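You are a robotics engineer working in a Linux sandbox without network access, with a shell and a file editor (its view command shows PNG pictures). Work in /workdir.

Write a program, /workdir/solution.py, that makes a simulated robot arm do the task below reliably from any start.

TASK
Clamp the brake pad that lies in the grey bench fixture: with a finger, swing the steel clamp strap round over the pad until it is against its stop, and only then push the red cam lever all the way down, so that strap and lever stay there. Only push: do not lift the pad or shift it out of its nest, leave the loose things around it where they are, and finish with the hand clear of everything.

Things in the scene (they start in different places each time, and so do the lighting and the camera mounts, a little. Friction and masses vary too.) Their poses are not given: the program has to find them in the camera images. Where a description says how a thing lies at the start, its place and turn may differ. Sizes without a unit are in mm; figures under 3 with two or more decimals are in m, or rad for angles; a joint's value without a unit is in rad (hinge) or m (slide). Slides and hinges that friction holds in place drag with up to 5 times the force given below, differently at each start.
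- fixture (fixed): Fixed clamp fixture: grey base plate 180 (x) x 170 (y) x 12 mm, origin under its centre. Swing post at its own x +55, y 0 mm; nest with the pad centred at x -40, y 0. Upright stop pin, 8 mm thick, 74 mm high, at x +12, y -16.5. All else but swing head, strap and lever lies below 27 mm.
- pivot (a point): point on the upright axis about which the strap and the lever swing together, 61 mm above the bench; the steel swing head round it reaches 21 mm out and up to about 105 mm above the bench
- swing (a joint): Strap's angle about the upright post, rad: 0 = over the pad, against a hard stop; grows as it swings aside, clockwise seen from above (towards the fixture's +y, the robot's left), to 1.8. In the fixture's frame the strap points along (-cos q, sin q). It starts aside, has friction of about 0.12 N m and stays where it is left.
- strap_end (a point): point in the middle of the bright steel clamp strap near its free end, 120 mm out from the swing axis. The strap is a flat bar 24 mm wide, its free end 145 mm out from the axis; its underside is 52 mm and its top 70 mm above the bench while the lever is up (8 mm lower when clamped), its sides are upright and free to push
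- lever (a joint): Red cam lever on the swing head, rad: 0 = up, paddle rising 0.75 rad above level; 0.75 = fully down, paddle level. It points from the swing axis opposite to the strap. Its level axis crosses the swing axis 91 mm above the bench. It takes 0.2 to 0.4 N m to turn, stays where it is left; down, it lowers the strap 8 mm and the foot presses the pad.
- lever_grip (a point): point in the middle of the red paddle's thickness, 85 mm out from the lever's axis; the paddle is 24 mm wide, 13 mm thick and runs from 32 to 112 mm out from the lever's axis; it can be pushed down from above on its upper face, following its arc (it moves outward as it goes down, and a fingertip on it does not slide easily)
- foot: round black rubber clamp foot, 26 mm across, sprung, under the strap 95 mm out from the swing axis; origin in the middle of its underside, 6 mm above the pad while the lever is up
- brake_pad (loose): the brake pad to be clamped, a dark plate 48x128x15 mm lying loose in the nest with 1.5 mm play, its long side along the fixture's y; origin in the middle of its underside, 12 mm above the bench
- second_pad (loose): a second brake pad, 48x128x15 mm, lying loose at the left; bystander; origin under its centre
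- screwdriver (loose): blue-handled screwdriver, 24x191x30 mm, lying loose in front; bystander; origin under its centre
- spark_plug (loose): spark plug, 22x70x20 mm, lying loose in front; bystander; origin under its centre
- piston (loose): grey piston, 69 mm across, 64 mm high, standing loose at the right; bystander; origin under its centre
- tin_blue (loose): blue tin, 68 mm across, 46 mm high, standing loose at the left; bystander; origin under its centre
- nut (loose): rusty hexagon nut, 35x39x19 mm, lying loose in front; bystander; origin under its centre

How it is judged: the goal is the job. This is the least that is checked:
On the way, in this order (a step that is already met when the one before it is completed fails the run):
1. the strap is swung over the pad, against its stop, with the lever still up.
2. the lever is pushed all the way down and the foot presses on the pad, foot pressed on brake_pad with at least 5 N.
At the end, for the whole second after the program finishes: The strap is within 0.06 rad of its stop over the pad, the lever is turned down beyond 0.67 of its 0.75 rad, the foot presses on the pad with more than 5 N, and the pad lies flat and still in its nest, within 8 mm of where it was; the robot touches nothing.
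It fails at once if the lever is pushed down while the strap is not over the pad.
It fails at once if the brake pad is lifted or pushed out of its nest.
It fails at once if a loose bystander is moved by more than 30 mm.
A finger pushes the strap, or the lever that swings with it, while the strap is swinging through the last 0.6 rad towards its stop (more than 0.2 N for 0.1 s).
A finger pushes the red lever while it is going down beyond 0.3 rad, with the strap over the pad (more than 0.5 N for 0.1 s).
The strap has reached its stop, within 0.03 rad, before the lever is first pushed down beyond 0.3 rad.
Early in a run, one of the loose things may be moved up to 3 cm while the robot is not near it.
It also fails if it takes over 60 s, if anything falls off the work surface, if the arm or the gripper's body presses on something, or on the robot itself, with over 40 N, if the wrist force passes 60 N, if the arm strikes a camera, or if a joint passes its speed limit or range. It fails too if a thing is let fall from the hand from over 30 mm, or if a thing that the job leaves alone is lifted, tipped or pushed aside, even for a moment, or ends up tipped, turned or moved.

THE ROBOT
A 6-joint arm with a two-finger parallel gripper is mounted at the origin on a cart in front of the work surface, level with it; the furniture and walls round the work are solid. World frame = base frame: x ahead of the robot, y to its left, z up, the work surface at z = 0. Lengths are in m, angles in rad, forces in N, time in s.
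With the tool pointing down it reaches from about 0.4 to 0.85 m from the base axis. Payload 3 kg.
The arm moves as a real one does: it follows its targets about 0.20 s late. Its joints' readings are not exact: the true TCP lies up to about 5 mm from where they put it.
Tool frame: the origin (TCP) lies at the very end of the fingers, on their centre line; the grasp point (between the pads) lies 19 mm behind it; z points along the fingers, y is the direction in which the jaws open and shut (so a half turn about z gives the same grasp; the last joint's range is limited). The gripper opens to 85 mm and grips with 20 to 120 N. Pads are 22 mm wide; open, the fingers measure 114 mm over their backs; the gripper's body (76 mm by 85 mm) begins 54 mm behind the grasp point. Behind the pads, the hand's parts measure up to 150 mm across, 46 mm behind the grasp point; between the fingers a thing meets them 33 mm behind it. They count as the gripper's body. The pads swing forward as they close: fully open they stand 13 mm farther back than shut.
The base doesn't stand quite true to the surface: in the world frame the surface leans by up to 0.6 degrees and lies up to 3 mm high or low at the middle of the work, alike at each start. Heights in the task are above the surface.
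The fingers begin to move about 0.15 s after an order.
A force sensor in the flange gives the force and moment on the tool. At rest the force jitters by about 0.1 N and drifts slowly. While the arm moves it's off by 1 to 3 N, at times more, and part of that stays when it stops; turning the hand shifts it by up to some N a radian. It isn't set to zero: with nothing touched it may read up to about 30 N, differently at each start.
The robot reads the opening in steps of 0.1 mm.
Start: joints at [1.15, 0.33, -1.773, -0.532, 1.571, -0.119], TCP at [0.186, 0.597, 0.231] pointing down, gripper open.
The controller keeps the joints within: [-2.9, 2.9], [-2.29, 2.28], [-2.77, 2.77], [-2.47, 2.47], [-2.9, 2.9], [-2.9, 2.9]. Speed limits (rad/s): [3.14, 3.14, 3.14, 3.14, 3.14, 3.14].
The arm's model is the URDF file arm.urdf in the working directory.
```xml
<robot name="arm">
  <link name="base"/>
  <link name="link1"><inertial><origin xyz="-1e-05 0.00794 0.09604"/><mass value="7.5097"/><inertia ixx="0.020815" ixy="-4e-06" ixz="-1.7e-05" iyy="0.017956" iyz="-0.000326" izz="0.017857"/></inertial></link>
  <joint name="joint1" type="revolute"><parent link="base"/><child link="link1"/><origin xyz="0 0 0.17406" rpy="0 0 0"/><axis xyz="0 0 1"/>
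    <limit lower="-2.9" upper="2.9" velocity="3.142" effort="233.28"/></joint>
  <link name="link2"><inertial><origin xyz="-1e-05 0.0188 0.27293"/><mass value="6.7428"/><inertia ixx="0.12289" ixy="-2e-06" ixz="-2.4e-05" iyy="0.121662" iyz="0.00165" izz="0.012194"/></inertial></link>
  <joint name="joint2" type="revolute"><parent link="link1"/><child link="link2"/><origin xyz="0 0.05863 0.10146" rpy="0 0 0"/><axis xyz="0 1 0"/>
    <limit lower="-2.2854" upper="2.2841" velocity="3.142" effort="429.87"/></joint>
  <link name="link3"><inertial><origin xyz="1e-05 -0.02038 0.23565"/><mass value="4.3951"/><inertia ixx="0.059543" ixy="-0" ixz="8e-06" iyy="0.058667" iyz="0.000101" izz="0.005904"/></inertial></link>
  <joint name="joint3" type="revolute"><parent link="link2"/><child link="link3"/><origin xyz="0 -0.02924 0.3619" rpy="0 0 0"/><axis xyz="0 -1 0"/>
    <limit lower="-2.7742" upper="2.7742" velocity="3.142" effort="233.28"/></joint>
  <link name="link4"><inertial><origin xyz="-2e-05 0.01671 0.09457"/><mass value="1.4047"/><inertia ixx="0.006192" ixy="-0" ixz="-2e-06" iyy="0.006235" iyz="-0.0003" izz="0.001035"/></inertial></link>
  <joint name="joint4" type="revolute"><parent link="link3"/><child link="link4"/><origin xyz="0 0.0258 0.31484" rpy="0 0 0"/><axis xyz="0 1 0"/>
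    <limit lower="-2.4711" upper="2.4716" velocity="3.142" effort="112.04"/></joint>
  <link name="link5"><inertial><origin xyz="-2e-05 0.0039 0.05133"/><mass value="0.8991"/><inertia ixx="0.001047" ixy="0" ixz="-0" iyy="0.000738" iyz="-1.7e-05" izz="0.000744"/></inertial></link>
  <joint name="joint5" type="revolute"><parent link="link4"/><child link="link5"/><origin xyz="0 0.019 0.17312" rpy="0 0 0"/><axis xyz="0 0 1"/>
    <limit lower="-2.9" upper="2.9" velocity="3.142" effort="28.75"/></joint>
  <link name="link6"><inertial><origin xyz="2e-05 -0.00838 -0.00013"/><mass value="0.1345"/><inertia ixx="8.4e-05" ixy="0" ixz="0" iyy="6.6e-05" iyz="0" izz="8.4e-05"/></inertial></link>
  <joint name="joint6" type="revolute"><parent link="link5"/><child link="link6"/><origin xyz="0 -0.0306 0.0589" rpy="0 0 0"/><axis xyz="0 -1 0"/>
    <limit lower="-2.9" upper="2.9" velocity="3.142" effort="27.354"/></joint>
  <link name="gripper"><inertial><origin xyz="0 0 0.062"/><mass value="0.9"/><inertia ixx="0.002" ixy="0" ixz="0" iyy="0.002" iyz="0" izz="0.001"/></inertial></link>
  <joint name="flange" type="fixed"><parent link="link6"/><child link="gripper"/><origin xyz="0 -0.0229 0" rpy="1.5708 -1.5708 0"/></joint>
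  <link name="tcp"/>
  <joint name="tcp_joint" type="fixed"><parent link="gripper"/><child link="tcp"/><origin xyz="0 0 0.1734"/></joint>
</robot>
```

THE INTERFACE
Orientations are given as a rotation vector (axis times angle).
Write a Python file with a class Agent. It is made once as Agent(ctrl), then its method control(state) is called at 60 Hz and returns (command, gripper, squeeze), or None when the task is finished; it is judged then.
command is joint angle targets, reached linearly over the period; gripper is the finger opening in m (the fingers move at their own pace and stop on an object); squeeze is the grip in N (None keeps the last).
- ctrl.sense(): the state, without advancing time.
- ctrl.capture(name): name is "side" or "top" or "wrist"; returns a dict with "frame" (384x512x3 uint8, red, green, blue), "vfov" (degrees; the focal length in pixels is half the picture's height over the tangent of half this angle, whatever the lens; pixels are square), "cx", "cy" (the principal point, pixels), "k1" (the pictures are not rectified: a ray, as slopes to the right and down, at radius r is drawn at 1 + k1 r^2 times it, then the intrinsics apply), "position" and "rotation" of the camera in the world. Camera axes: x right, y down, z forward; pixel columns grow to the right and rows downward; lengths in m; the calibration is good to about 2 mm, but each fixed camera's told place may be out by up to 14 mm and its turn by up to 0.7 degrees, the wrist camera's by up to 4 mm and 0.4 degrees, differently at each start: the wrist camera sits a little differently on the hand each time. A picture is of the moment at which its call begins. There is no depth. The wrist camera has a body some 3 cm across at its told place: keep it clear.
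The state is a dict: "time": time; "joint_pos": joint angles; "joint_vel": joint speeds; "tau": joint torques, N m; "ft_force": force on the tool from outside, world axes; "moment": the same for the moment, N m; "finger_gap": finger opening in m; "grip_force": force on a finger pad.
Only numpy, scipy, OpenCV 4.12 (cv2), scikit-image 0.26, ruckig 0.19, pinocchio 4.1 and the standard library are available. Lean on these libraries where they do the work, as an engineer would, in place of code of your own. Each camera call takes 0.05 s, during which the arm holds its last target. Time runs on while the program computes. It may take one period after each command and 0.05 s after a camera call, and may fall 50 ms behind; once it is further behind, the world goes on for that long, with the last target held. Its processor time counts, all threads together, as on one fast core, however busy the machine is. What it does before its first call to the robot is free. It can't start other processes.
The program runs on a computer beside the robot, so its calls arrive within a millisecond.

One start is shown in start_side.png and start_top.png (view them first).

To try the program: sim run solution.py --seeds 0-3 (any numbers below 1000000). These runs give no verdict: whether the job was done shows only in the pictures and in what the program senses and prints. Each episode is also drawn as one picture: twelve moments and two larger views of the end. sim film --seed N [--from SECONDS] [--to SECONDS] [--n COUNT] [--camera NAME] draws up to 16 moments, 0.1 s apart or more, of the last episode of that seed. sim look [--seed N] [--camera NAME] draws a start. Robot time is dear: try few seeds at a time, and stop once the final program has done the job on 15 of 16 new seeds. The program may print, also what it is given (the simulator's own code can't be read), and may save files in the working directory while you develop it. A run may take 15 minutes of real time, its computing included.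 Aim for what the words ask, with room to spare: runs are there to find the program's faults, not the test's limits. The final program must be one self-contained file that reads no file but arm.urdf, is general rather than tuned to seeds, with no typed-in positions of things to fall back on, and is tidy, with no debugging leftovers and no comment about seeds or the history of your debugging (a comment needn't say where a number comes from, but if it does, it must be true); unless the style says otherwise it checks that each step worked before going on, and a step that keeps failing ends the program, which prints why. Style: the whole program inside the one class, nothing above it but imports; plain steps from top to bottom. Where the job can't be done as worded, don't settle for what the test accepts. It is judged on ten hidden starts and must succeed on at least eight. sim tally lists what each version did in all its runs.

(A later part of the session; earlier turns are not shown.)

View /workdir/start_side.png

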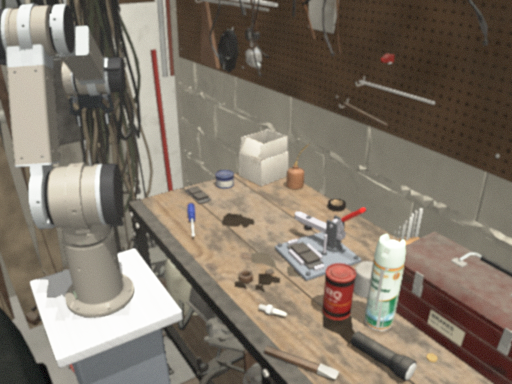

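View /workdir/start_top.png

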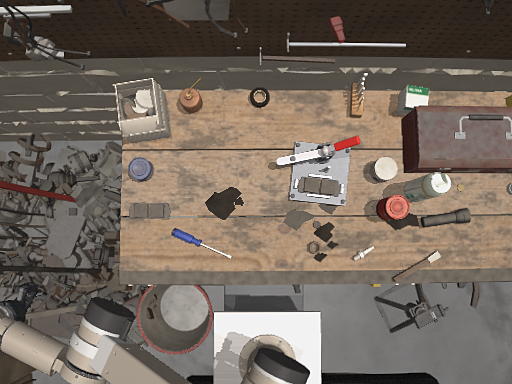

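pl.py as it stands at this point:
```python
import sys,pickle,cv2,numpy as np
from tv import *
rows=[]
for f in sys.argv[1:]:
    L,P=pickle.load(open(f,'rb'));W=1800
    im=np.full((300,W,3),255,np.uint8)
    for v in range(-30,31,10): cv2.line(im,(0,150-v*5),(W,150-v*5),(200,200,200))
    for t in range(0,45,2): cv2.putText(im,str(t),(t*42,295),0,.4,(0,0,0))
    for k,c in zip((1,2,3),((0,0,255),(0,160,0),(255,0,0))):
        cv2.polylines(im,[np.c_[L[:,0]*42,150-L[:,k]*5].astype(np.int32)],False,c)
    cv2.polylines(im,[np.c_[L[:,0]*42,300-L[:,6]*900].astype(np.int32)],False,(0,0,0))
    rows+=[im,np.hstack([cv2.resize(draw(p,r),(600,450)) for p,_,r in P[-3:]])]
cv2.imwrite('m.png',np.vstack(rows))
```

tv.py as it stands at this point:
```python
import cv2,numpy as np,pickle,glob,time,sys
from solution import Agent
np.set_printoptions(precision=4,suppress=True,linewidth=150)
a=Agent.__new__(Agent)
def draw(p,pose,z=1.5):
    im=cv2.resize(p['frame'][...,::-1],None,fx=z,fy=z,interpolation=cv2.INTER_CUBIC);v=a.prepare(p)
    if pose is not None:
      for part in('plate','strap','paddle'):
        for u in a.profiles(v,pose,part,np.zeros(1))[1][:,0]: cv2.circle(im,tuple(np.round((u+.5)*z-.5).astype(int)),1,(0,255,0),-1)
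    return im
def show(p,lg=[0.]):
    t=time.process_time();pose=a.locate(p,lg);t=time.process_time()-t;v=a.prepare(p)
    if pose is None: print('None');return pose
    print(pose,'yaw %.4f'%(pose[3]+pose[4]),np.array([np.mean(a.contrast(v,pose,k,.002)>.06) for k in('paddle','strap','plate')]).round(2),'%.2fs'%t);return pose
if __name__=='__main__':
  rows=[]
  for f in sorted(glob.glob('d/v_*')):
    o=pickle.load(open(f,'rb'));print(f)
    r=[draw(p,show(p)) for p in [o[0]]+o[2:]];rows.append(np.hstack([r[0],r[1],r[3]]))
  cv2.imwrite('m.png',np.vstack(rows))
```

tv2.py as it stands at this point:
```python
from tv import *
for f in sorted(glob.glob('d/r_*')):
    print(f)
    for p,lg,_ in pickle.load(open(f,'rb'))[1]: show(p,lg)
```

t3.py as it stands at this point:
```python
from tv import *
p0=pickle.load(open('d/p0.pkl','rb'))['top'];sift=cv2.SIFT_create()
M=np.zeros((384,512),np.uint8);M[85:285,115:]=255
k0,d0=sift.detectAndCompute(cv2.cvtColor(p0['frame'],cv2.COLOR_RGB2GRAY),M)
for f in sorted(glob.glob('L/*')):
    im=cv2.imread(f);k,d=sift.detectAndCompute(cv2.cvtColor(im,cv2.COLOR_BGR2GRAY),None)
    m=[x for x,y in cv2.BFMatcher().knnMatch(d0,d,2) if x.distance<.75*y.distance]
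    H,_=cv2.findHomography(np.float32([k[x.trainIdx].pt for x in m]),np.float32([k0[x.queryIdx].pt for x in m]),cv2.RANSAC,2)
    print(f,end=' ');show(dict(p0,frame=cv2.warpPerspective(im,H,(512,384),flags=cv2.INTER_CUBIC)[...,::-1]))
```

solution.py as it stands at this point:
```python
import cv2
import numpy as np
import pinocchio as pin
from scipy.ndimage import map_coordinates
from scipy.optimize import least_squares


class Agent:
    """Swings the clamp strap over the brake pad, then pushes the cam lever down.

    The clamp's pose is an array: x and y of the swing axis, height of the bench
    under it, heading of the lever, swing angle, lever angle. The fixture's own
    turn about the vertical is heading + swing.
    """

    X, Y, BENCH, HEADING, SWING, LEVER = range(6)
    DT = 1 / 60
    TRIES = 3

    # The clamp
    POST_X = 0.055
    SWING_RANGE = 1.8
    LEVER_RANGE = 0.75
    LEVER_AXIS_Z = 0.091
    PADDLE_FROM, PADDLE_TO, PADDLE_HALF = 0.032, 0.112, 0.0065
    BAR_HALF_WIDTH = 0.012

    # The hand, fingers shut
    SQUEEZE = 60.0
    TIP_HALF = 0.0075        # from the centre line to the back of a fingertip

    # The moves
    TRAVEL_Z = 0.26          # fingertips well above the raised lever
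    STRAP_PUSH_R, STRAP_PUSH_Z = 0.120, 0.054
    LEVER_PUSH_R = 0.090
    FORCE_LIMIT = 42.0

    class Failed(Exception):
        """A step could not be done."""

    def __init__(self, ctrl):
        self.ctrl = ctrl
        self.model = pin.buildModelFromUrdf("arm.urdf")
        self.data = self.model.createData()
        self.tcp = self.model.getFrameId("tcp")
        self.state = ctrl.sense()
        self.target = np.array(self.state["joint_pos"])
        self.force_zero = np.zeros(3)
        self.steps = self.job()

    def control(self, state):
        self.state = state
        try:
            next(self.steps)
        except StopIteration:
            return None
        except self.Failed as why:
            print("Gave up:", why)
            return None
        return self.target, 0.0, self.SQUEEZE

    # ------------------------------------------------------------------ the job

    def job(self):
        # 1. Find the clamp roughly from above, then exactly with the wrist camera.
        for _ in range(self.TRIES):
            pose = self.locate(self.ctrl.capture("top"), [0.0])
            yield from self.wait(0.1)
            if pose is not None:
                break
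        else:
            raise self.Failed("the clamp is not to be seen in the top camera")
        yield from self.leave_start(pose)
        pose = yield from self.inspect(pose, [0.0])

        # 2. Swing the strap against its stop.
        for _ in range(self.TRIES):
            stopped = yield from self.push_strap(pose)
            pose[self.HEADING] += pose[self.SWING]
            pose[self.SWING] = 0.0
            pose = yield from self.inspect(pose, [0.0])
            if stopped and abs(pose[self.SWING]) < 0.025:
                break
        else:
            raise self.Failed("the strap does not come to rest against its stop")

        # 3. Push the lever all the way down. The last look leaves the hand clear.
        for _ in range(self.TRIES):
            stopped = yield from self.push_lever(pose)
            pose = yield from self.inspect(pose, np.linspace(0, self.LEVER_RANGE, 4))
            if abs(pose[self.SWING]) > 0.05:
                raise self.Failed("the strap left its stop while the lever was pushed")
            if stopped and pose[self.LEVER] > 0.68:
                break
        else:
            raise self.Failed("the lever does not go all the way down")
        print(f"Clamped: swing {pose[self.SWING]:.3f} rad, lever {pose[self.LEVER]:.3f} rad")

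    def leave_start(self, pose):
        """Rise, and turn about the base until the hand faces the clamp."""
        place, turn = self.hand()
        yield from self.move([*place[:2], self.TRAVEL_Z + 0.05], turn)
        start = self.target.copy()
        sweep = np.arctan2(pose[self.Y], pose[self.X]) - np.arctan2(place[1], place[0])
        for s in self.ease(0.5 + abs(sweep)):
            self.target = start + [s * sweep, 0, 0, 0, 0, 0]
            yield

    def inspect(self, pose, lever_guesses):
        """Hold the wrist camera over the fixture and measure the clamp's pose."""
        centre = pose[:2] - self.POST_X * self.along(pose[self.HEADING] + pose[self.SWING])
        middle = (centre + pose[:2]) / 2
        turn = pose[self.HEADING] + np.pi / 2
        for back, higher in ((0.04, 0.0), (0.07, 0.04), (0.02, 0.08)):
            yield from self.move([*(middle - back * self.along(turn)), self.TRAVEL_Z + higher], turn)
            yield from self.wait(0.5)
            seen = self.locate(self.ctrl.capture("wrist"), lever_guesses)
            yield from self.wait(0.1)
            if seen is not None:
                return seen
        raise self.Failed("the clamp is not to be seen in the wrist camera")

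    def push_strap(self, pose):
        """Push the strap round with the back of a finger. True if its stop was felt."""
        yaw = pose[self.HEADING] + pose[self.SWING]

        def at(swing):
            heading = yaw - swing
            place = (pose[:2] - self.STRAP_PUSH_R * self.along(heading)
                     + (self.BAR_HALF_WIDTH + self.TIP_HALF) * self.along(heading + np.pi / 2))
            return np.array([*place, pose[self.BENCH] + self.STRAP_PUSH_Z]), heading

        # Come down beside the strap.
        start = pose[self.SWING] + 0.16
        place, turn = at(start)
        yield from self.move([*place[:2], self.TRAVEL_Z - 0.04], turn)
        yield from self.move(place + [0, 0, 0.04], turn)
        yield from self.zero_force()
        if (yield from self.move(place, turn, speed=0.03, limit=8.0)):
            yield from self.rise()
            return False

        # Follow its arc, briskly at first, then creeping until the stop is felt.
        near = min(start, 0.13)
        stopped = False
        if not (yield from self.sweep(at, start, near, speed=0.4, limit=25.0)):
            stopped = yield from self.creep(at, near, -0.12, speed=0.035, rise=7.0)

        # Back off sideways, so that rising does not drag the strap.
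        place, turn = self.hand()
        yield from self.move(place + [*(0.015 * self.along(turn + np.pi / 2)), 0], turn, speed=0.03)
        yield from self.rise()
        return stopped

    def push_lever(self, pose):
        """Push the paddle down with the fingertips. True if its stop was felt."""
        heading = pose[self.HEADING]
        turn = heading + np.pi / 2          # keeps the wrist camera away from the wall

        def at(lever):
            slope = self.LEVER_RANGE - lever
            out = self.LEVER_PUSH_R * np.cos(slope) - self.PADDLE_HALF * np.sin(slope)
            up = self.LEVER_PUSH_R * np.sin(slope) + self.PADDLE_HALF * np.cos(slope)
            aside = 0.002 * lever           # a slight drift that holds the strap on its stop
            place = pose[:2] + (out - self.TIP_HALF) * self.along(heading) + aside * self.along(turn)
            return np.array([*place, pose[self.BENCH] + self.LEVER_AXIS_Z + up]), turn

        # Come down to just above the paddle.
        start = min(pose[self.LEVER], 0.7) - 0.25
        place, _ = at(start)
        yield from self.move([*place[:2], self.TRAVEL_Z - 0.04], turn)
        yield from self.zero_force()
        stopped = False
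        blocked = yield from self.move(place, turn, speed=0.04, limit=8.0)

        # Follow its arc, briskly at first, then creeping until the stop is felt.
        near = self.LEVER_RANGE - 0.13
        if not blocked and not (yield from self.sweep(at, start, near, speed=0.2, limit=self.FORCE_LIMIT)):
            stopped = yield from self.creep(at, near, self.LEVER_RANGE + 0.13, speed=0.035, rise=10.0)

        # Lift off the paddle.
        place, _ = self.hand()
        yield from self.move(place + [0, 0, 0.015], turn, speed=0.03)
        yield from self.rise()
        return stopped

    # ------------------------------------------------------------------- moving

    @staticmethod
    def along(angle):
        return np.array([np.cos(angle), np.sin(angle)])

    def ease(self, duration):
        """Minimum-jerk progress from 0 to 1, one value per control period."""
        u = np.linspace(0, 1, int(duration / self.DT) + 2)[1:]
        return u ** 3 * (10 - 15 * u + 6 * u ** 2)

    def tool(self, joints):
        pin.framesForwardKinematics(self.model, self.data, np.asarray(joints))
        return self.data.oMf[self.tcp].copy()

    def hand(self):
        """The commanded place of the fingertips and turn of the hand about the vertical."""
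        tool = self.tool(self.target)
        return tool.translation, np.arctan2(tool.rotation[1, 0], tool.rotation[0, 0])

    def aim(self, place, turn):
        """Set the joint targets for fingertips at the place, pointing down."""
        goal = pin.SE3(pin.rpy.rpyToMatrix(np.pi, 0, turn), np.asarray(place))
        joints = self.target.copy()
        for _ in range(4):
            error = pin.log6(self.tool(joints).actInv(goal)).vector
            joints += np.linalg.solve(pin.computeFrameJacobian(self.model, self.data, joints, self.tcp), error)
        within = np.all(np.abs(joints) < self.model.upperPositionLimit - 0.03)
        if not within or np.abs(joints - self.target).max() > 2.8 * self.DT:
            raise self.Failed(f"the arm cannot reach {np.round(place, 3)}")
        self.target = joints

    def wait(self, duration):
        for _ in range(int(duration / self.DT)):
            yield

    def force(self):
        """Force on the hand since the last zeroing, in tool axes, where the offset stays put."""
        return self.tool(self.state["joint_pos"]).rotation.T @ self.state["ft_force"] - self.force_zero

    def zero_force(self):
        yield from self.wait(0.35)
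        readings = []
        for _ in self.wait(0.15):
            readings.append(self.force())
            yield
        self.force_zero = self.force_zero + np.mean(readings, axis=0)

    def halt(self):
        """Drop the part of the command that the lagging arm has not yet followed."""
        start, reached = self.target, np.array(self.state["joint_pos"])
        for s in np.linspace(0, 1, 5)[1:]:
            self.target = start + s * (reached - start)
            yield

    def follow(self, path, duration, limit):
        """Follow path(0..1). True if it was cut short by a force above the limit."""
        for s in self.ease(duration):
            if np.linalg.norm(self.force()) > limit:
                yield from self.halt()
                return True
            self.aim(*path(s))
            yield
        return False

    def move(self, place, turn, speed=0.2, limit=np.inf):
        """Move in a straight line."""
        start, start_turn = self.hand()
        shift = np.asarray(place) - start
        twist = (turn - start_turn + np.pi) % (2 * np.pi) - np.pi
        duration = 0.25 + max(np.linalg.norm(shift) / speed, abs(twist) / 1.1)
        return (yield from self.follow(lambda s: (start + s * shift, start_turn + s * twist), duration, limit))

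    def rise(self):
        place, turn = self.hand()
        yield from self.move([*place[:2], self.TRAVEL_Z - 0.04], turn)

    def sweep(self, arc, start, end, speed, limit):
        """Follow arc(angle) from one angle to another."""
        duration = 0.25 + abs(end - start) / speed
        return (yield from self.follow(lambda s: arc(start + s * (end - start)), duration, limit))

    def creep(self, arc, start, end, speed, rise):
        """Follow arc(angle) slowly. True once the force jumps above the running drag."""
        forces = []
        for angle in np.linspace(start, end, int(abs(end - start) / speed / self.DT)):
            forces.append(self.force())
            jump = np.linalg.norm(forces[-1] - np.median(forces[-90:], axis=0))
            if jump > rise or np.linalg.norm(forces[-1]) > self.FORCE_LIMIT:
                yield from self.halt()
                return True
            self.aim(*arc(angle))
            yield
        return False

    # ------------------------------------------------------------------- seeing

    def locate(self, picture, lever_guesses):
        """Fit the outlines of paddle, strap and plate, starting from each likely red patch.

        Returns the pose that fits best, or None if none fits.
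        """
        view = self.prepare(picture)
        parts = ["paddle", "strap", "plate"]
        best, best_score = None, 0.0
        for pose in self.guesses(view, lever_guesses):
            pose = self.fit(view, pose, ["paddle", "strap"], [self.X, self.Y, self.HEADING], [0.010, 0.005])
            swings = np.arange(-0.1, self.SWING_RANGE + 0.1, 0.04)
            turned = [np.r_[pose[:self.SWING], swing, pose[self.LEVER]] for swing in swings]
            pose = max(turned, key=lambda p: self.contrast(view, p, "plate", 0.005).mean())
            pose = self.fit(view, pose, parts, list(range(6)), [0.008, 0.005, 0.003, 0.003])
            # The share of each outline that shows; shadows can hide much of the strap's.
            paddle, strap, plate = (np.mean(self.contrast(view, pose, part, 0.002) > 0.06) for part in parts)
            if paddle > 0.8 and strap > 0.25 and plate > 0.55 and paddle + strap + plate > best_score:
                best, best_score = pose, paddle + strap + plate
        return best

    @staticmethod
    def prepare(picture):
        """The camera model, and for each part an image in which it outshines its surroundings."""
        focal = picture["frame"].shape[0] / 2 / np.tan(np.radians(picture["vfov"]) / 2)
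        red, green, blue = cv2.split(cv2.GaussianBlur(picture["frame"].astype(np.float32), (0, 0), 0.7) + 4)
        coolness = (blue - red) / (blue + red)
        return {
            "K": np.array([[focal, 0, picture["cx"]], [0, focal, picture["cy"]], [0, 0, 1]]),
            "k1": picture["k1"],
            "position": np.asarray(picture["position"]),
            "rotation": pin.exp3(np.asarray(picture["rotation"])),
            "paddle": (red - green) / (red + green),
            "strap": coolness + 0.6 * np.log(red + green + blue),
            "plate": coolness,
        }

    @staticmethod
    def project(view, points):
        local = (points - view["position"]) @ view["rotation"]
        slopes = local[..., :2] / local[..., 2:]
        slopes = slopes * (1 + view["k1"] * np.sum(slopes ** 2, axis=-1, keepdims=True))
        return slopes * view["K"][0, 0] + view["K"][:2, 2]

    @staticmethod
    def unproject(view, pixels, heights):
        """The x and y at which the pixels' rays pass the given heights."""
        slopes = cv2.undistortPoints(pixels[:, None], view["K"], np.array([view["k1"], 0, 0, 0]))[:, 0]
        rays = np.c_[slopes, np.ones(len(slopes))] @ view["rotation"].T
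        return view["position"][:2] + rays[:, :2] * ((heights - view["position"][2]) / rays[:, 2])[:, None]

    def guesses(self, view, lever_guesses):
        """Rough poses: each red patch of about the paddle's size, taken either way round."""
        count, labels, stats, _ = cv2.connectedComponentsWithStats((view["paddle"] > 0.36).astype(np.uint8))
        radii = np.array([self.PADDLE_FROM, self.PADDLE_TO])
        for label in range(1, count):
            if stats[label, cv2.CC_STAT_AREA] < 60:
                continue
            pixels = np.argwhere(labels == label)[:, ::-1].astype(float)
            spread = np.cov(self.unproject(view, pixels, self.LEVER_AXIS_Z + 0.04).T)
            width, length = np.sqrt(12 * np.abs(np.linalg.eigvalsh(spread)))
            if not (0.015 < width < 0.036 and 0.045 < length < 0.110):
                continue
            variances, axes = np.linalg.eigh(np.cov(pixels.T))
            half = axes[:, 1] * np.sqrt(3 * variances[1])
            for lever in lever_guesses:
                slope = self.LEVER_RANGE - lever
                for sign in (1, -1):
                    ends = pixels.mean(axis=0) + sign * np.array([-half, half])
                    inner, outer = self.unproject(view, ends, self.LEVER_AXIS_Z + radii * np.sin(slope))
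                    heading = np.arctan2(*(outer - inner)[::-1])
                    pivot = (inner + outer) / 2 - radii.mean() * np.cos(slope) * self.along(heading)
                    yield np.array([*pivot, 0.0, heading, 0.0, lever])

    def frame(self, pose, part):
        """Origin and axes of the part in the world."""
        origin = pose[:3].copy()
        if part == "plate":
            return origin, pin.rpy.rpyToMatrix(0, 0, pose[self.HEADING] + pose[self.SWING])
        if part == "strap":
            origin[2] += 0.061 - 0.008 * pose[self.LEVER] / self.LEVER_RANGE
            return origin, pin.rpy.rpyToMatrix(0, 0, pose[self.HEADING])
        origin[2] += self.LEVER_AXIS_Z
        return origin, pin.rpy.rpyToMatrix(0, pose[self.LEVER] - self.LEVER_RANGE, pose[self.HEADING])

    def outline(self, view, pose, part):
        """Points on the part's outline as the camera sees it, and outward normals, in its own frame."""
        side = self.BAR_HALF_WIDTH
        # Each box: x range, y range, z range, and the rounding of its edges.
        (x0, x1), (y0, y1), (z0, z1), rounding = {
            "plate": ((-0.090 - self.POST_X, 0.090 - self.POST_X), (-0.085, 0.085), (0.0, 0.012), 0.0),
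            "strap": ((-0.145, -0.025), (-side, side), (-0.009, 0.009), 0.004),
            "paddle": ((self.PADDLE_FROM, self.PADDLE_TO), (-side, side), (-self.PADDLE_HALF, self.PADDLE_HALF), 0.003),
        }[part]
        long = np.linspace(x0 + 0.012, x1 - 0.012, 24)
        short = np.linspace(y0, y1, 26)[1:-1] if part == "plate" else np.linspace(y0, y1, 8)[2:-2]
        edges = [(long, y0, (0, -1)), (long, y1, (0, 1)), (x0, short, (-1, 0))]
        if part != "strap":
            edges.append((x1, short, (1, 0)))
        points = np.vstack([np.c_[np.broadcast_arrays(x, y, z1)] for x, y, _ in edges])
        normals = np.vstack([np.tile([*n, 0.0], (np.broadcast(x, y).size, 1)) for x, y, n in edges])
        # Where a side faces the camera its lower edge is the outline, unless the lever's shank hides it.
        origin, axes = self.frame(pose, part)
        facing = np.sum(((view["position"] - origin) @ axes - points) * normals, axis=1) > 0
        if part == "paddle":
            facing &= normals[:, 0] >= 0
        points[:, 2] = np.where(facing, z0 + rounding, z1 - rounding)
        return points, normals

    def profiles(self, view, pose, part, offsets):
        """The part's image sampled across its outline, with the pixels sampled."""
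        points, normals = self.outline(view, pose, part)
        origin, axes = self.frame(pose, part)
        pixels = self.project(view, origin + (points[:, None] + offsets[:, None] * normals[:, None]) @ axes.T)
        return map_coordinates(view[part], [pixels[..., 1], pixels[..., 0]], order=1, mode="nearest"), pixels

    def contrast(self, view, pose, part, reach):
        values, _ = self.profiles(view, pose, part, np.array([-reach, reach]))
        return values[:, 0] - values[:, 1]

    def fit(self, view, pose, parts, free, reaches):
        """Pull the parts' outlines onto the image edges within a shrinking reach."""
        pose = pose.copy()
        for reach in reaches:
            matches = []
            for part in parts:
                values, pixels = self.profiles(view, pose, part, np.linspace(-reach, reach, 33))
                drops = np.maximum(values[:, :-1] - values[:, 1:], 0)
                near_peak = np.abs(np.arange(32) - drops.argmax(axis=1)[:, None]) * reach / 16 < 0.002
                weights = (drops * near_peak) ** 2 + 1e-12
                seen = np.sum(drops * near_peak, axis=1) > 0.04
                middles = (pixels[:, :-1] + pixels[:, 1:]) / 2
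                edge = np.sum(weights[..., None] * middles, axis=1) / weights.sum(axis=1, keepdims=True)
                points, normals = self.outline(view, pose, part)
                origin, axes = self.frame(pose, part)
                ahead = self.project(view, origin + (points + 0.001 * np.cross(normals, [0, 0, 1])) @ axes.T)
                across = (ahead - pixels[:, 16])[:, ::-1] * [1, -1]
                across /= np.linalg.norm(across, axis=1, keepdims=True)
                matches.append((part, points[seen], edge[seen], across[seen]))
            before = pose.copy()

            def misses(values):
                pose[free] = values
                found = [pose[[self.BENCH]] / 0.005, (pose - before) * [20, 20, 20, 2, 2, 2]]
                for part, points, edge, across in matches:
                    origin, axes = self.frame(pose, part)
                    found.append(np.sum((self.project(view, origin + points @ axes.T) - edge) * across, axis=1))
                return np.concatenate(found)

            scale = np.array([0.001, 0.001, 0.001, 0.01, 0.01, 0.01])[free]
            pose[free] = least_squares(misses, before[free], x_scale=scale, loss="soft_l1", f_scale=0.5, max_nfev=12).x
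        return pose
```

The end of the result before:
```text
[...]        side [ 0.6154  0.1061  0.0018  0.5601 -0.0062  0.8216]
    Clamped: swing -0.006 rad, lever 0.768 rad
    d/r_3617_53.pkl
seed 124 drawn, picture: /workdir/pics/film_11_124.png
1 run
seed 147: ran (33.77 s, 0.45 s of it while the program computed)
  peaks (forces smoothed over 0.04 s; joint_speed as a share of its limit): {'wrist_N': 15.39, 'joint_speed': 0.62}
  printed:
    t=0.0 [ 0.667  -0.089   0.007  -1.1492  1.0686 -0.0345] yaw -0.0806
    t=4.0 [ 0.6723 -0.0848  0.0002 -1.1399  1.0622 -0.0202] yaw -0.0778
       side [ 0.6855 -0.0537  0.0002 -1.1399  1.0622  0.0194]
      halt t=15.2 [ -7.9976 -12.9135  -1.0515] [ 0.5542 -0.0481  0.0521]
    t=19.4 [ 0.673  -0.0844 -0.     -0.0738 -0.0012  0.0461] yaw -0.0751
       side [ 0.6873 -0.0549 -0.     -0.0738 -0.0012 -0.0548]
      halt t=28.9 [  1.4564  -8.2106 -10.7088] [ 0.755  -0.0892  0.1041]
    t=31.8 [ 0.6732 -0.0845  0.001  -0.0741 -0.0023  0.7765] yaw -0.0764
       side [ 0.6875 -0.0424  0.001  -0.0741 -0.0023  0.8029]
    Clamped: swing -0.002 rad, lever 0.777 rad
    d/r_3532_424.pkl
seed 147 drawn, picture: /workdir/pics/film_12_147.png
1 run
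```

```bash
cd /workdir; python pl.py d/r_3617_53.pkl d/r_3476_349.pkl d/r_3750_232.pkl; cat > t5.py <<'E'
from tv import *
for f in sorted(glob.glob('d/r_*')):
    L,P=pickle.load(open(f,'rb'));r=P[2][2]
    d=L[:,4:6]-r[:2];o=d@a.along(r[3])+.0075;u=L[:,6]-r[2]-.091
    eq=.75-(np.arctan2(u,o)-np.arcsin(np.clip(.0065/np.hypot(u,o),0,1)))
    m=np.where((L[:,0]>20)&(abs(np.hypot(u,o)-.09)<.003)&(eq>-.12))[0]
    F=np.convolve(-L[:,2]*.68-L[:,3]*.73,np.ones(5)/5,'same');k=m[np.argmax(F[m]>1.3)]
    print(f,'seen',P[1][2][5].round(3),r[5].round(3),'contact eq %.3f'%eq[k],'end eq %.3f'%eq[m].max(),'yaw',(r[3]+r[4]).round(2))
E
python t5.py
```

View /workdir/m.png

View /workdir/pics/film_9_123.png

```text
d/r_3476_349.pkl seen 0.056 0.086 contact eq 0.072 end eq 0.734 yaw -0.56
d/r_3532_424.pkl seen -0.02 0.046 contact eq -0.052 end eq 0.678 yaw -0.08
d/r_3617_53.pkl seen 0.011 0.095 contact eq 0.020 end eq 0.711 yaw 0.55
d/r_3618_326.pkl seen 0.079 0.136 contact eq 0.085 end eq 0.726 yaw 0.15
d/r_3719_404.pkl seen 0.054 0.118 contact eq 0.063 end eq 0.735 yaw -0.46
d/r_3750_232.pkl seen 0.008 0.011 contact eq -0.028 end eq 0.671 yaw -0.63
```

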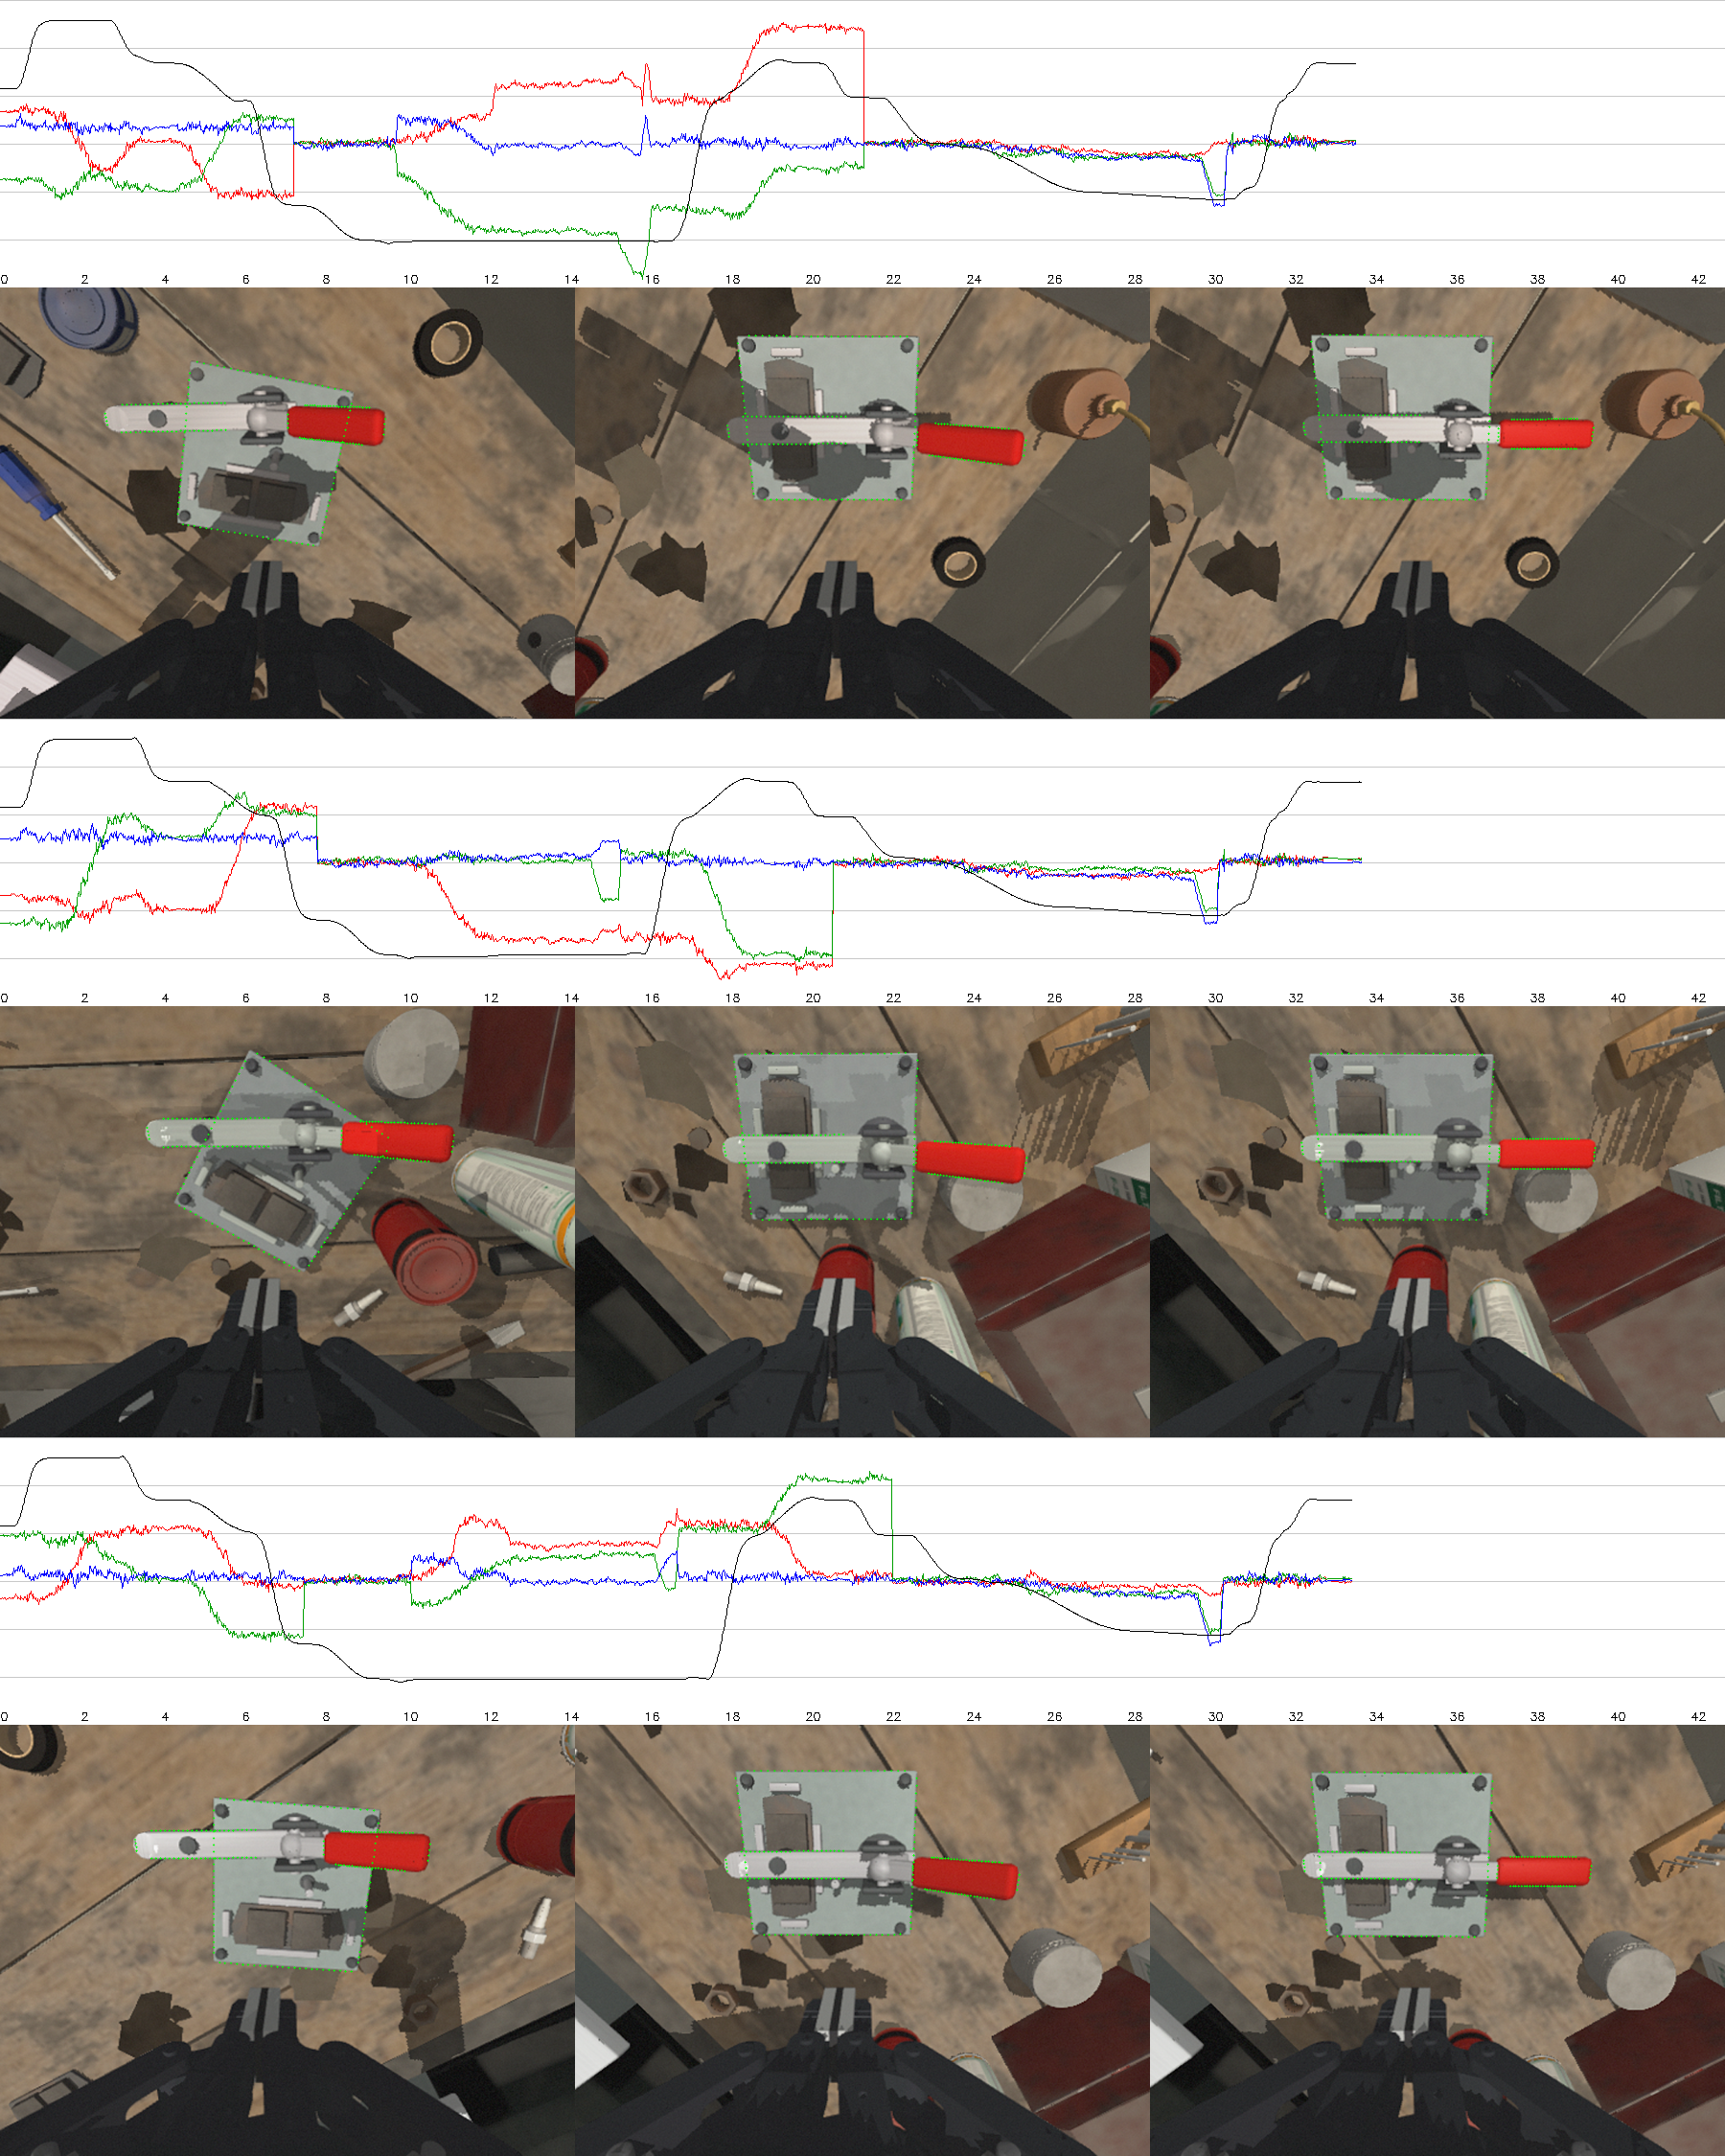

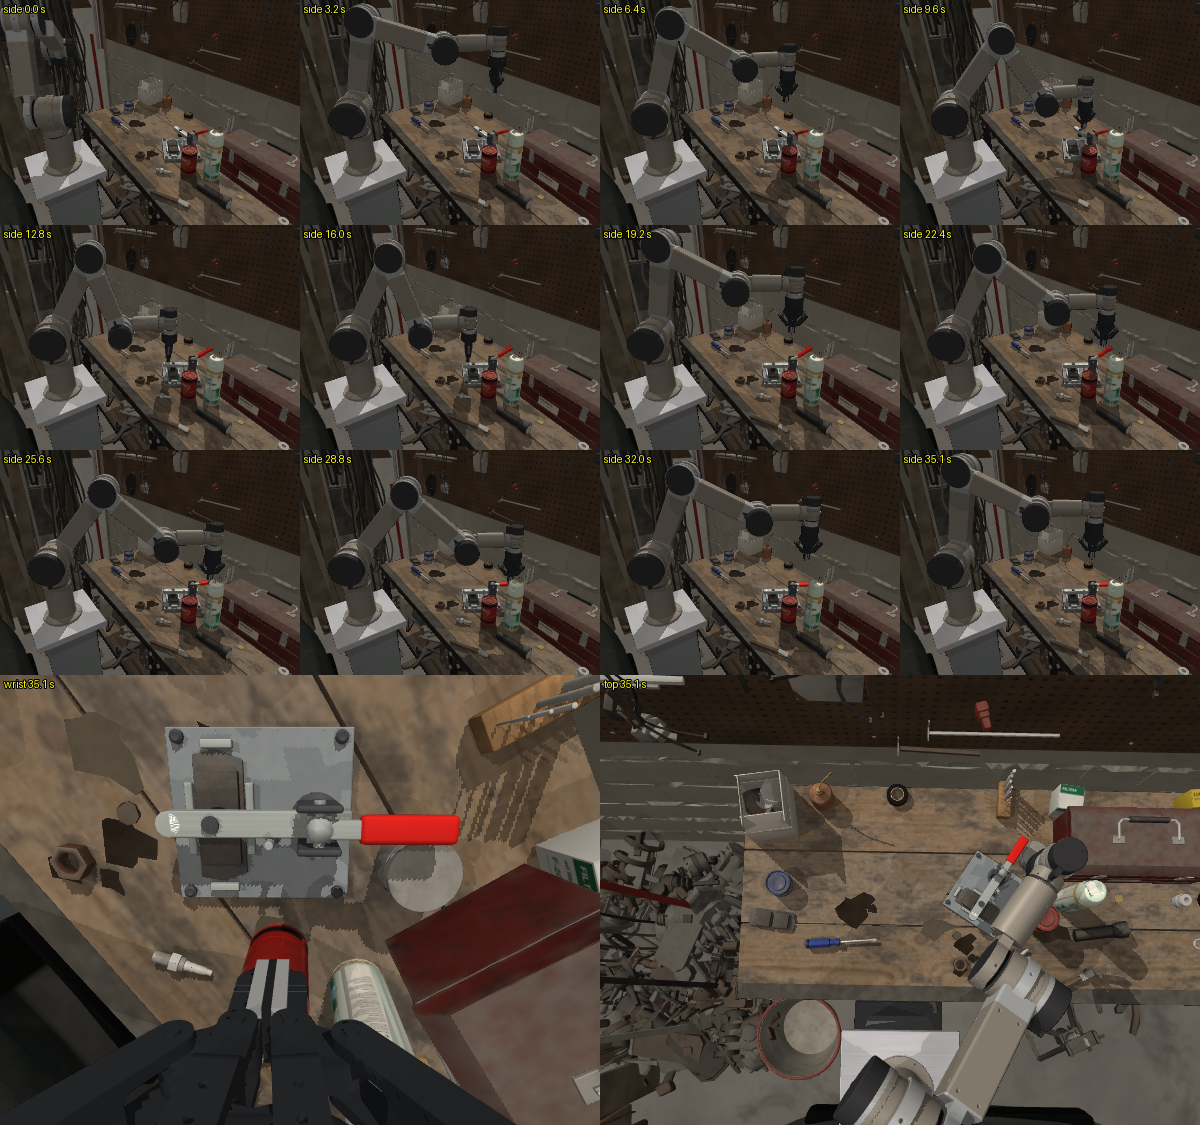

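```bash
cd /workdir; python - <<'E'
s=open('solution.py').read()
def rep(a,b):
    global s
    assert a in s,a
    s=s.replace(a,b)
rep('''since the last zeroing, in tool axes, where the offset stays put."""
        return self.tool(self.state["joint_pos"]).rotation.T @ self.state["ft_force"] - self.force_zero''',
'''since the last zeroing."""
        return self.state["ft_force"] - self.force_zero''')
i=s.index("    def follow(");j=s.index("    def move(")
s=s[:i]+'''    def follow(self, path, duration, jolt):
        """Follow path(0..1). True if it was cut short by a jolt of force; None means no watch is kept.

        The sensor's offset drifts as the hand turns, so a jolt is measured against the last second.
        """
        forces = []
        for s in self.ease(duration):
            forces.append(self.force())
            if jolt is not None:
                change = np.linalg.norm(forces[-1] - np.median(forces[-60:], axis=0))
                if change > jolt or np.linalg.norm(forces[-1]) > self.FORCE_LIMIT:
                    yield from self.halt()
                    return True
            self.aim(*path(s))
            yield
        return False

'''+s[j:]
rep("speed=0.2, limit=np.inf","speed=0.2, jolt=None")
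rep("duration, limit))","duration, jolt))")
rep("speed, limit):","speed, jolt):")
rep("limit=8.0","jolt=8.0");rep("limit=25.0","jolt=18.0");rep("limit=self.FORCE_LIMIT","jolt=30.0")
i=s.index("    def creep(");j=s.index("    # ------------------------------------------------------------------- seeing")
s=s[:i]+'''    def creep(self, arc, start, end, speed):
        """Follow arc(angle) slowly. True once the resistance climbs above the running drag."""
        travel = arc(end)[0] - arc(start)[0]
        travel /= np.linalg.norm(travel)
        drags = []
        for angle in np.linspace(start, end, int(abs(end - start) / speed / self.DT)):
            drags.append(-self.force() @ travel)
            if drags[-1] > np.median(drags) + self.STOP_FORCE or np.linalg.norm(self.force()) > self.FORCE_LIMIT:
                yield from self.halt()
                return True
            self.aim(*arc(angle))
            yield
        return False

'''+s[j:]
rep("speed=0.035, rise=7.0","speed=0.04");rep("speed=0.035, rise=10.0","speed=0.04")
rep("    FORCE_LIMIT = 42.0\n","    STOP_FORCE = 8.0         # resistance, on top of the drag, that marks a hard stop\n    FORCE_LIMIT = 42.0\n")
rep("near = self.LEVER_RANGE - 0.13","near = self.LEVER_RANGE - 0.18")
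rep("min(pose[self.LEVER], 0.7) - 0.25","min(pose[self.LEVER], 0.7) - 0.25")
rep("0.120, 0.054","0.120, 0.058")
# red patches
rep('''            "paddle": (red - green) / (red + green),
''','''            "glow": (red - green) / np.percentile(red - green, 99.95),
            "paddle": (red - green) / (red + green),
''')
rep('''        count, labels, stats, _ = cv2.connectedComponentsWithStats((view["paddle"] > 0.36).astype(np.uint8))
        radii = np.array([self.PADDLE_FROM, self.PADDLE_TO])
        for label in range(1, count):
            if stats[label, cv2.CC_STAT_AREA] < 60:
                continue
            pixels = np.argwhere(labels == label)[:, ::-1].astype(float)
''','''        radii = np.array([self.PADDLE_FROM, self.PADDLE_TO])
        for pixels in self.red_patches(view):
''')
rep('''    def guesses(''','''    @staticmethod
    def red_patches(view):
        """Pixels of red patches, cut ever more strictly in case the paddle overlaps other red things."""
        redness, glow = view["paddle"], view["glow"]
        for mask in (redness > 0.36, redness > 0.48, (redness > 0.45) & (glow > 0.7)):
            count, labels, stats, _ = cv2.connectedComponentsWithStats(mask.astype(np.uint8))
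            for label in range(1, count):
                if stats[label, cv2.CC_STAT_AREA] >= 60:
                    yield np.argwhere(labels == label)[:, ::-1].astype(float)

    def guesses(''')
rep('''        """Fit the outlines of paddle, strap and plate, starting from each likely red patch.

        Returns the pose that fits best, or None if none fits.
        """''','''        """The first pose at which the outlines of paddle, strap and plate fit the picture, or None."""''')
rep('''        best, best_score = None, 0.0
''','')
rep('''            if paddle > 0.8 and strap > 0.25 and plate > 0.55 and paddle + strap + plate > best_score:
                best, best_score = pose, paddle + strap + plate
        return best
''','''            if paddle > 0.7 and strap > 0.25 and plate > 0.55:
                fits.append((paddle + strap + plate, pose))
            if paddle > 0.95 and strap > 0.6 and plate > 0.75:
                break
        return max(fits, key=lambda fit: fit[0])[1] if fits else None
''')
rep('The first pose at which the outlines of paddle, strap and plate fit the picture, or None','The pose at which the outlines of paddle, strap and plate best fit the picture, or None')
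rep('''"plate"]
        for pose''','''"plate"]
        fits = []
        for pose''')
rep("np.linspace(0, self.LEVER_RANGE, 4)","np.linspace(self.LEVER_RANGE, 0, 4)")
open('solution.py','w').write(s)
E
export OMP_NUM_THREADS=1; python tv2.py; python tv.py
for s in $(seq 160 299); do f=$(sim look --seed $s --camera top | sed 's/picture: //'); mv $f L/$s.png; done; python t3.py > t3.txt; grep -c None t3.txt; tr -d '[]' < t3.txt > t3b.txt; for k in 2 3 5 9 10 11 12 13; do echo col $k; sort -g -k$k t3b.txt | sed -n '1,3p;199,200p'; done
```

```text
d/r_3476_349.pkl
[ 0.5825 -0.2447  0.0086 -1.6059  1.0412  0.0869] yaw -0.5647 [1.   0.9  0.89] 0.11s
[ 0.5734 -0.2585  0.0053 -1.5983  1.026   0.0556] yaw -0.5723 [1.   0.96 0.86] 0.10s
[ 0.5738 -0.258   0.0059 -0.5633 -0.0014  0.0862] yaw -0.5648 [1.   0.88 0.95] 0.11s
[ 0.5739 -0.2581  0.0067 -0.5643 -0.0012  0.7761] yaw -0.5655 [1.   0.96 0.93] 0.22s
d/r_3532_424.pkl
[ 0.667  -0.089   0.007  -1.1492  1.0686 -0.0345] yaw -0.0806 [1.   0.94 0.89] 0.09s
[ 0.6723 -0.0848  0.0002 -1.1399  1.0622 -0.0202] yaw -0.0778 [1.   1.   0.86] 0.10s
[ 0.673  -0.0844 -0.     -0.0738 -0.0012  0.0461] yaw -0.0751 [1.   0.88 0.95] 0.10s
[ 0.6732 -0.0845  0.001  -0.0741 -0.0023  0.7765] yaw -0.0764 [1.   0.94 0.93] 0.21s
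d/r_3617_53.pkl
[ 0.6572  0.1078  0.0005 -0.8374  1.373   0.0011] yaw 0.5356 [1.   0.87 0.82] 0.09s
[ 0.6348  0.1115  0.0008 -0.816   1.3703  0.0107] yaw 0.5543 [1.   0.81 0.9 ] 0.10s
[ 0.6365  0.1117  0.0009  0.5585 -0.005   0.0952] yaw 0.5536 [1.   0.87 0.95] 0.10s
[ 0.6366  0.1119  0.0018  0.5601 -0.0062  0.7676] yaw 0.5538 [1.   0.85 0.92] 0.11s
d/r_3618_326.pkl
[ 0.6523  0.0701 -0.0024 -1.1344  1.2833  0.0761] yaw 0.1488 [1.   1.   0.86] 0.09s
[ 0.6606  0.055   0.0031 -1.1215  1.2756  0.079 ] yaw 0.1540 [1.   0.94 0.91] 0.10s
[ 0.6609  0.0508  0.0031  0.1555 -0.0011  0.1362] yaw 0.1545 [1.   0.69 0.95] 0.10s
[0.6611 0.0509 0.0039 0.1549 0.0001 0.7702] yaw 0.1550 [1.   0.73 0.93] 0.11s
d/r_3719_404.pkl
[ 0.554  -0.1085  0.0076 -1.4534  0.9863  0.0396] yaw -0.4671 [1.   0.92 0.91] 0.09s
[ 0.548  -0.1087  0.0044 -1.436   0.9781  0.0541] yaw -0.4579 [1.   0.94 0.86] 0.10s
[ 0.5494 -0.1104  0.0045 -0.4509 -0.0042  0.1182] yaw -0.4551 [1.   0.77 0.91] 0.10s
[ 0.5497 -0.1104  0.0052 -0.4515 -0.0033  0.7748] yaw -0.4549 [1.   0.77 0.93] 0.21s
d/r_3750_232.pkl
[ 0.5966 -0.1445  0.0068 -2.1291  1.4972  0.0148] yaw -0.6319 [1.   0.98 0.77] 0.09s
[ 0.5838 -0.1532 -0.0008 -2.1179  1.4886  0.0077] yaw -0.6293 [1.   0.83 0.9 ] 0.09s
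[ 0.5848 -0.1516 -0.0007 -0.6226 -0.0044  0.0112] yaw -0.6270 [1.   0.94 0.95] 0.09s
[ 0.5848 -0.1519  0.0004 -0.6249 -0.0035  0.775 ] yaw -0.6285 [1.   0.9  0.93] 0.21s
d/v_560_-163.pkl
[ 0.554  -0.1085  0.0076 -1.4534  0.9863  0.0396] yaw -0.4671 [1.   0.92 0.91] 0.09s
[ 0.5479 -0.1084  0.0042 -1.4377  0.9804  0.0586] yaw -0.4573 [1.   1.   0.85] 0.10s
[ 0.5481 -0.1084  0.004  -1.4396  0.984   0.07  ] yaw -0.4556 [1.   1.   0.82] 0.10s
[ 0.5493 -0.1062  0.0035 -1.4424  0.9857  0.094 ] yaw -0.4567 [0.93 0.96 0.85] 0.30s
d/v_566_-5.pkl
[ 0.532   0.039   0.0047 -0.9266  0.9652  0.0591] yaw 0.0386 [1.   1.   0.91] 0.09s
[ 0.5478  0.0374  0.0015 -0.9226  0.9548  0.0449] yaw 0.0322 [1.   0.98 0.85] 0.11s
None
[ 0.5475  0.0424  0.0027 -0.9245  0.9548  0.0964] yaw 0.0303 [0.95 1.   0.88] 0.29s
d/v_674_18.pkl
[ 0.6523  0.0701 -0.0024 -1.1344  1.2833  0.0761] yaw 0.1488 [1.   1.   0.86] 0.09s
[ 0.6618  0.0561  0.0031 -1.1224  1.2767  0.0673] yaw 0.1543 [1.   1.   0.89] 0.10s
None
None
d/v_689_-116.pkl
[ 0.6725 -0.0629  0.0071 -1.2718  1.3176  0.0445] yaw 0.0458 [1.   0.81 0.86] 0.09s
[ 0.6598 -0.067   0.0029 -1.2596  1.308   0.0382] yaw 0.0484 [1.   0.83 0.91] 0.11s
[ 0.6599 -0.0668  0.0026 -1.2617  1.3103  0.0467] yaw 0.0487 [1.   1.   0.88] 0.11s
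[ 0.6602 -0.063   0.0033 -1.2599  1.3089  0.1053] yaw 0.0490 [0.93 0.9  0.85] 0.23s
1
col 2
L/296.png None
L/266.png  0.5013 -0.166   0.0092 -0.9849  0.9151  0.0367 yaw -0.0698 1.   0.75 0.9  0.12s
L/114.png  0.5053 -0.1187  0.0126 -1.291   1.3299 -0.0517 yaw 0.0389 1.   1.   0.86 0.11s
L/280.png  0.6882 -0.1326  0.0069 -1.4585  1.3378 -0.0758 yaw -0.1207 1.   1.   0.84 0.10s
L/260.png  0.6961  0.0343  0.0072 -1.7025  1.3353 -0.0076 yaw -0.3671 1.   0.87 0.85 0.11s
col 3
L/296.png None
L/123.png  0.5752 -0.2576  0.0163 -1.624   1.0465  0.014  yaw -0.5775 1.   0.92 0.89 0.10s
L/156.png  0.5885 -0.2336  0.0105 -1.7321  1.0179 -0.0158 yaw -0.7141 1.   0.85 0.9  0.11s
L/229.png  0.5138  0.1255  0.0098 -0.9827  1.2123  0.0621 yaw 0.2296 1.   1.   0.81 0.10s
L/231.png  0.5658  0.1329  0.0103 -1.0016  1.3673  0.035  yaw 0.3657 1.   0.77 0.79 0.12s
col 5
L/296.png None
L/102.png  0.5867 -0.1533  0.003  -2.1453  1.5011 -0.0016 yaw -0.6442 1.   1.   0.77 0.11s
L/261.png  0.5152 -0.18   -0.0002 -2.1015  1.4992 -0.0301 yaw -0.6023 1.   0.87 0.76 0.10s
L/246.png  0.5741  0.0612  0.0134 -0.1589  0.9248  0.0088 yaw 0.7659 1.   0.98 0.9  0.12s
L/230.png  0.6083  0.0905  0.0086 -0.0787  0.9313  0.0168 yaw 0.8526 1.   0.94 0.91 0.11s
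col 9
L/296.png None
L/175.png  0.6048 -0.1155  0.0025 -1.9102  1.1684 -0.0346 yaw -0.7417 1.   0.87 0.88 0.10s
L/156.png  0.5885 -0.2336  0.0105 -1.7321  1.0179 -0.0158 yaw -0.7141 1.   0.85 0.9  0.11s
L/135.png  0.6079 -0.0195  0.0123 -0.6128  1.4011 -0.0315 yaw 0.7883 1.   1.   0.83 0.11s
L/230.png  0.6083  0.0905  0.0086 -0.0787  0.9313  0.0168 yaw 0.8526 1.   0.94 0.91 0.11s
col 10
L/296.png None
L/100.png  0.5452  0.0548  0.0116 -1.3034  1.0708  0.0259 yaw -0.2326 1.   0.9  0.84 0.12s
L/101.png  0.6012 -0.1887  0.0086 -1.6037  1.4736  0.0517 yaw -0.1301 1.   0.92 0.81 0.11s
L/298.png  0.5782 -0.0784  0.0134 -1.0746  1.1978 -0.0204 yaw 0.1232 1.   1.   0.78 0.10s
L/299.png  0.6582 -0.1803  0.0056 -1.5535  1.3898 -0.0112 yaw -0.1636 1.   0.65 0.84 0.11s
col 11
L/296.png None
L/284.png  0.5748 -0.0981  0.0124 -0.9193  1.4006 -0.0522 yaw 0.4813 1.   0.52 0.84 0.42s
L/164.png  0.6654 -0.1529  0.0119 -1.3472  1.3141 -0.0603 yaw -0.0330 1.   0.62 0.86 0.10s
L/295.png  0.5081 -0.1245  0.012  -1.1766  1.0637 -0.0354 yaw -0.1129 1.   1.   0.88 0.10s
L/298.png  0.5782 -0.0784  0.0134 -1.0746  1.1978 -0.0204 yaw 0.1232 1.   1.   0.78 0.10s
col 12
L/296.png None
L/151.png  0.5894  0.02    0.0054 -1.4206  1.3842  0.0201 yaw -0.0364 1.   0.77 0.67 0.31s
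L/197.png  0.6336  0.0955  0.0108 -1.3453  1.3077 -0.0352 yaw -0.0376 1.   1.   0.69 0.33s
L/180.png  0.6152 -0.0289  0.0039 -1.3347  0.9971 -0.0703 yaw -0.3376 1.   1.   0.92 0.10s
L/251.png  0.6125 -0.0032  0.0065 -1.3294  0.9178  0.0094 yaw -0.4116 1.   1.   0.93 0.11s
col 13
L/296.png None
L/239.png  0.5567 -0.0645  0.0091 -1.5481  1.3123  0.0007 yaw -0.2358 1.   1.   0.83 0.09s
L/281.png  0.63   -0.0255  0.0086 -1.2687  1.0541 -0.0324 yaw -0.2146 1.   0.85 0.86 0.09s
L/197.png  0.6336  0.0955  0.0108 -1.3453  1.3077 -0.0352 yaw -0.0376 1.   1.   0.69 0.33s
L/284.png  0.5748 -0.0981  0.0124 -0.9193  1.4006 -0.0522 yaw 0.4813 1.   0.52 0.84 0.42s
```

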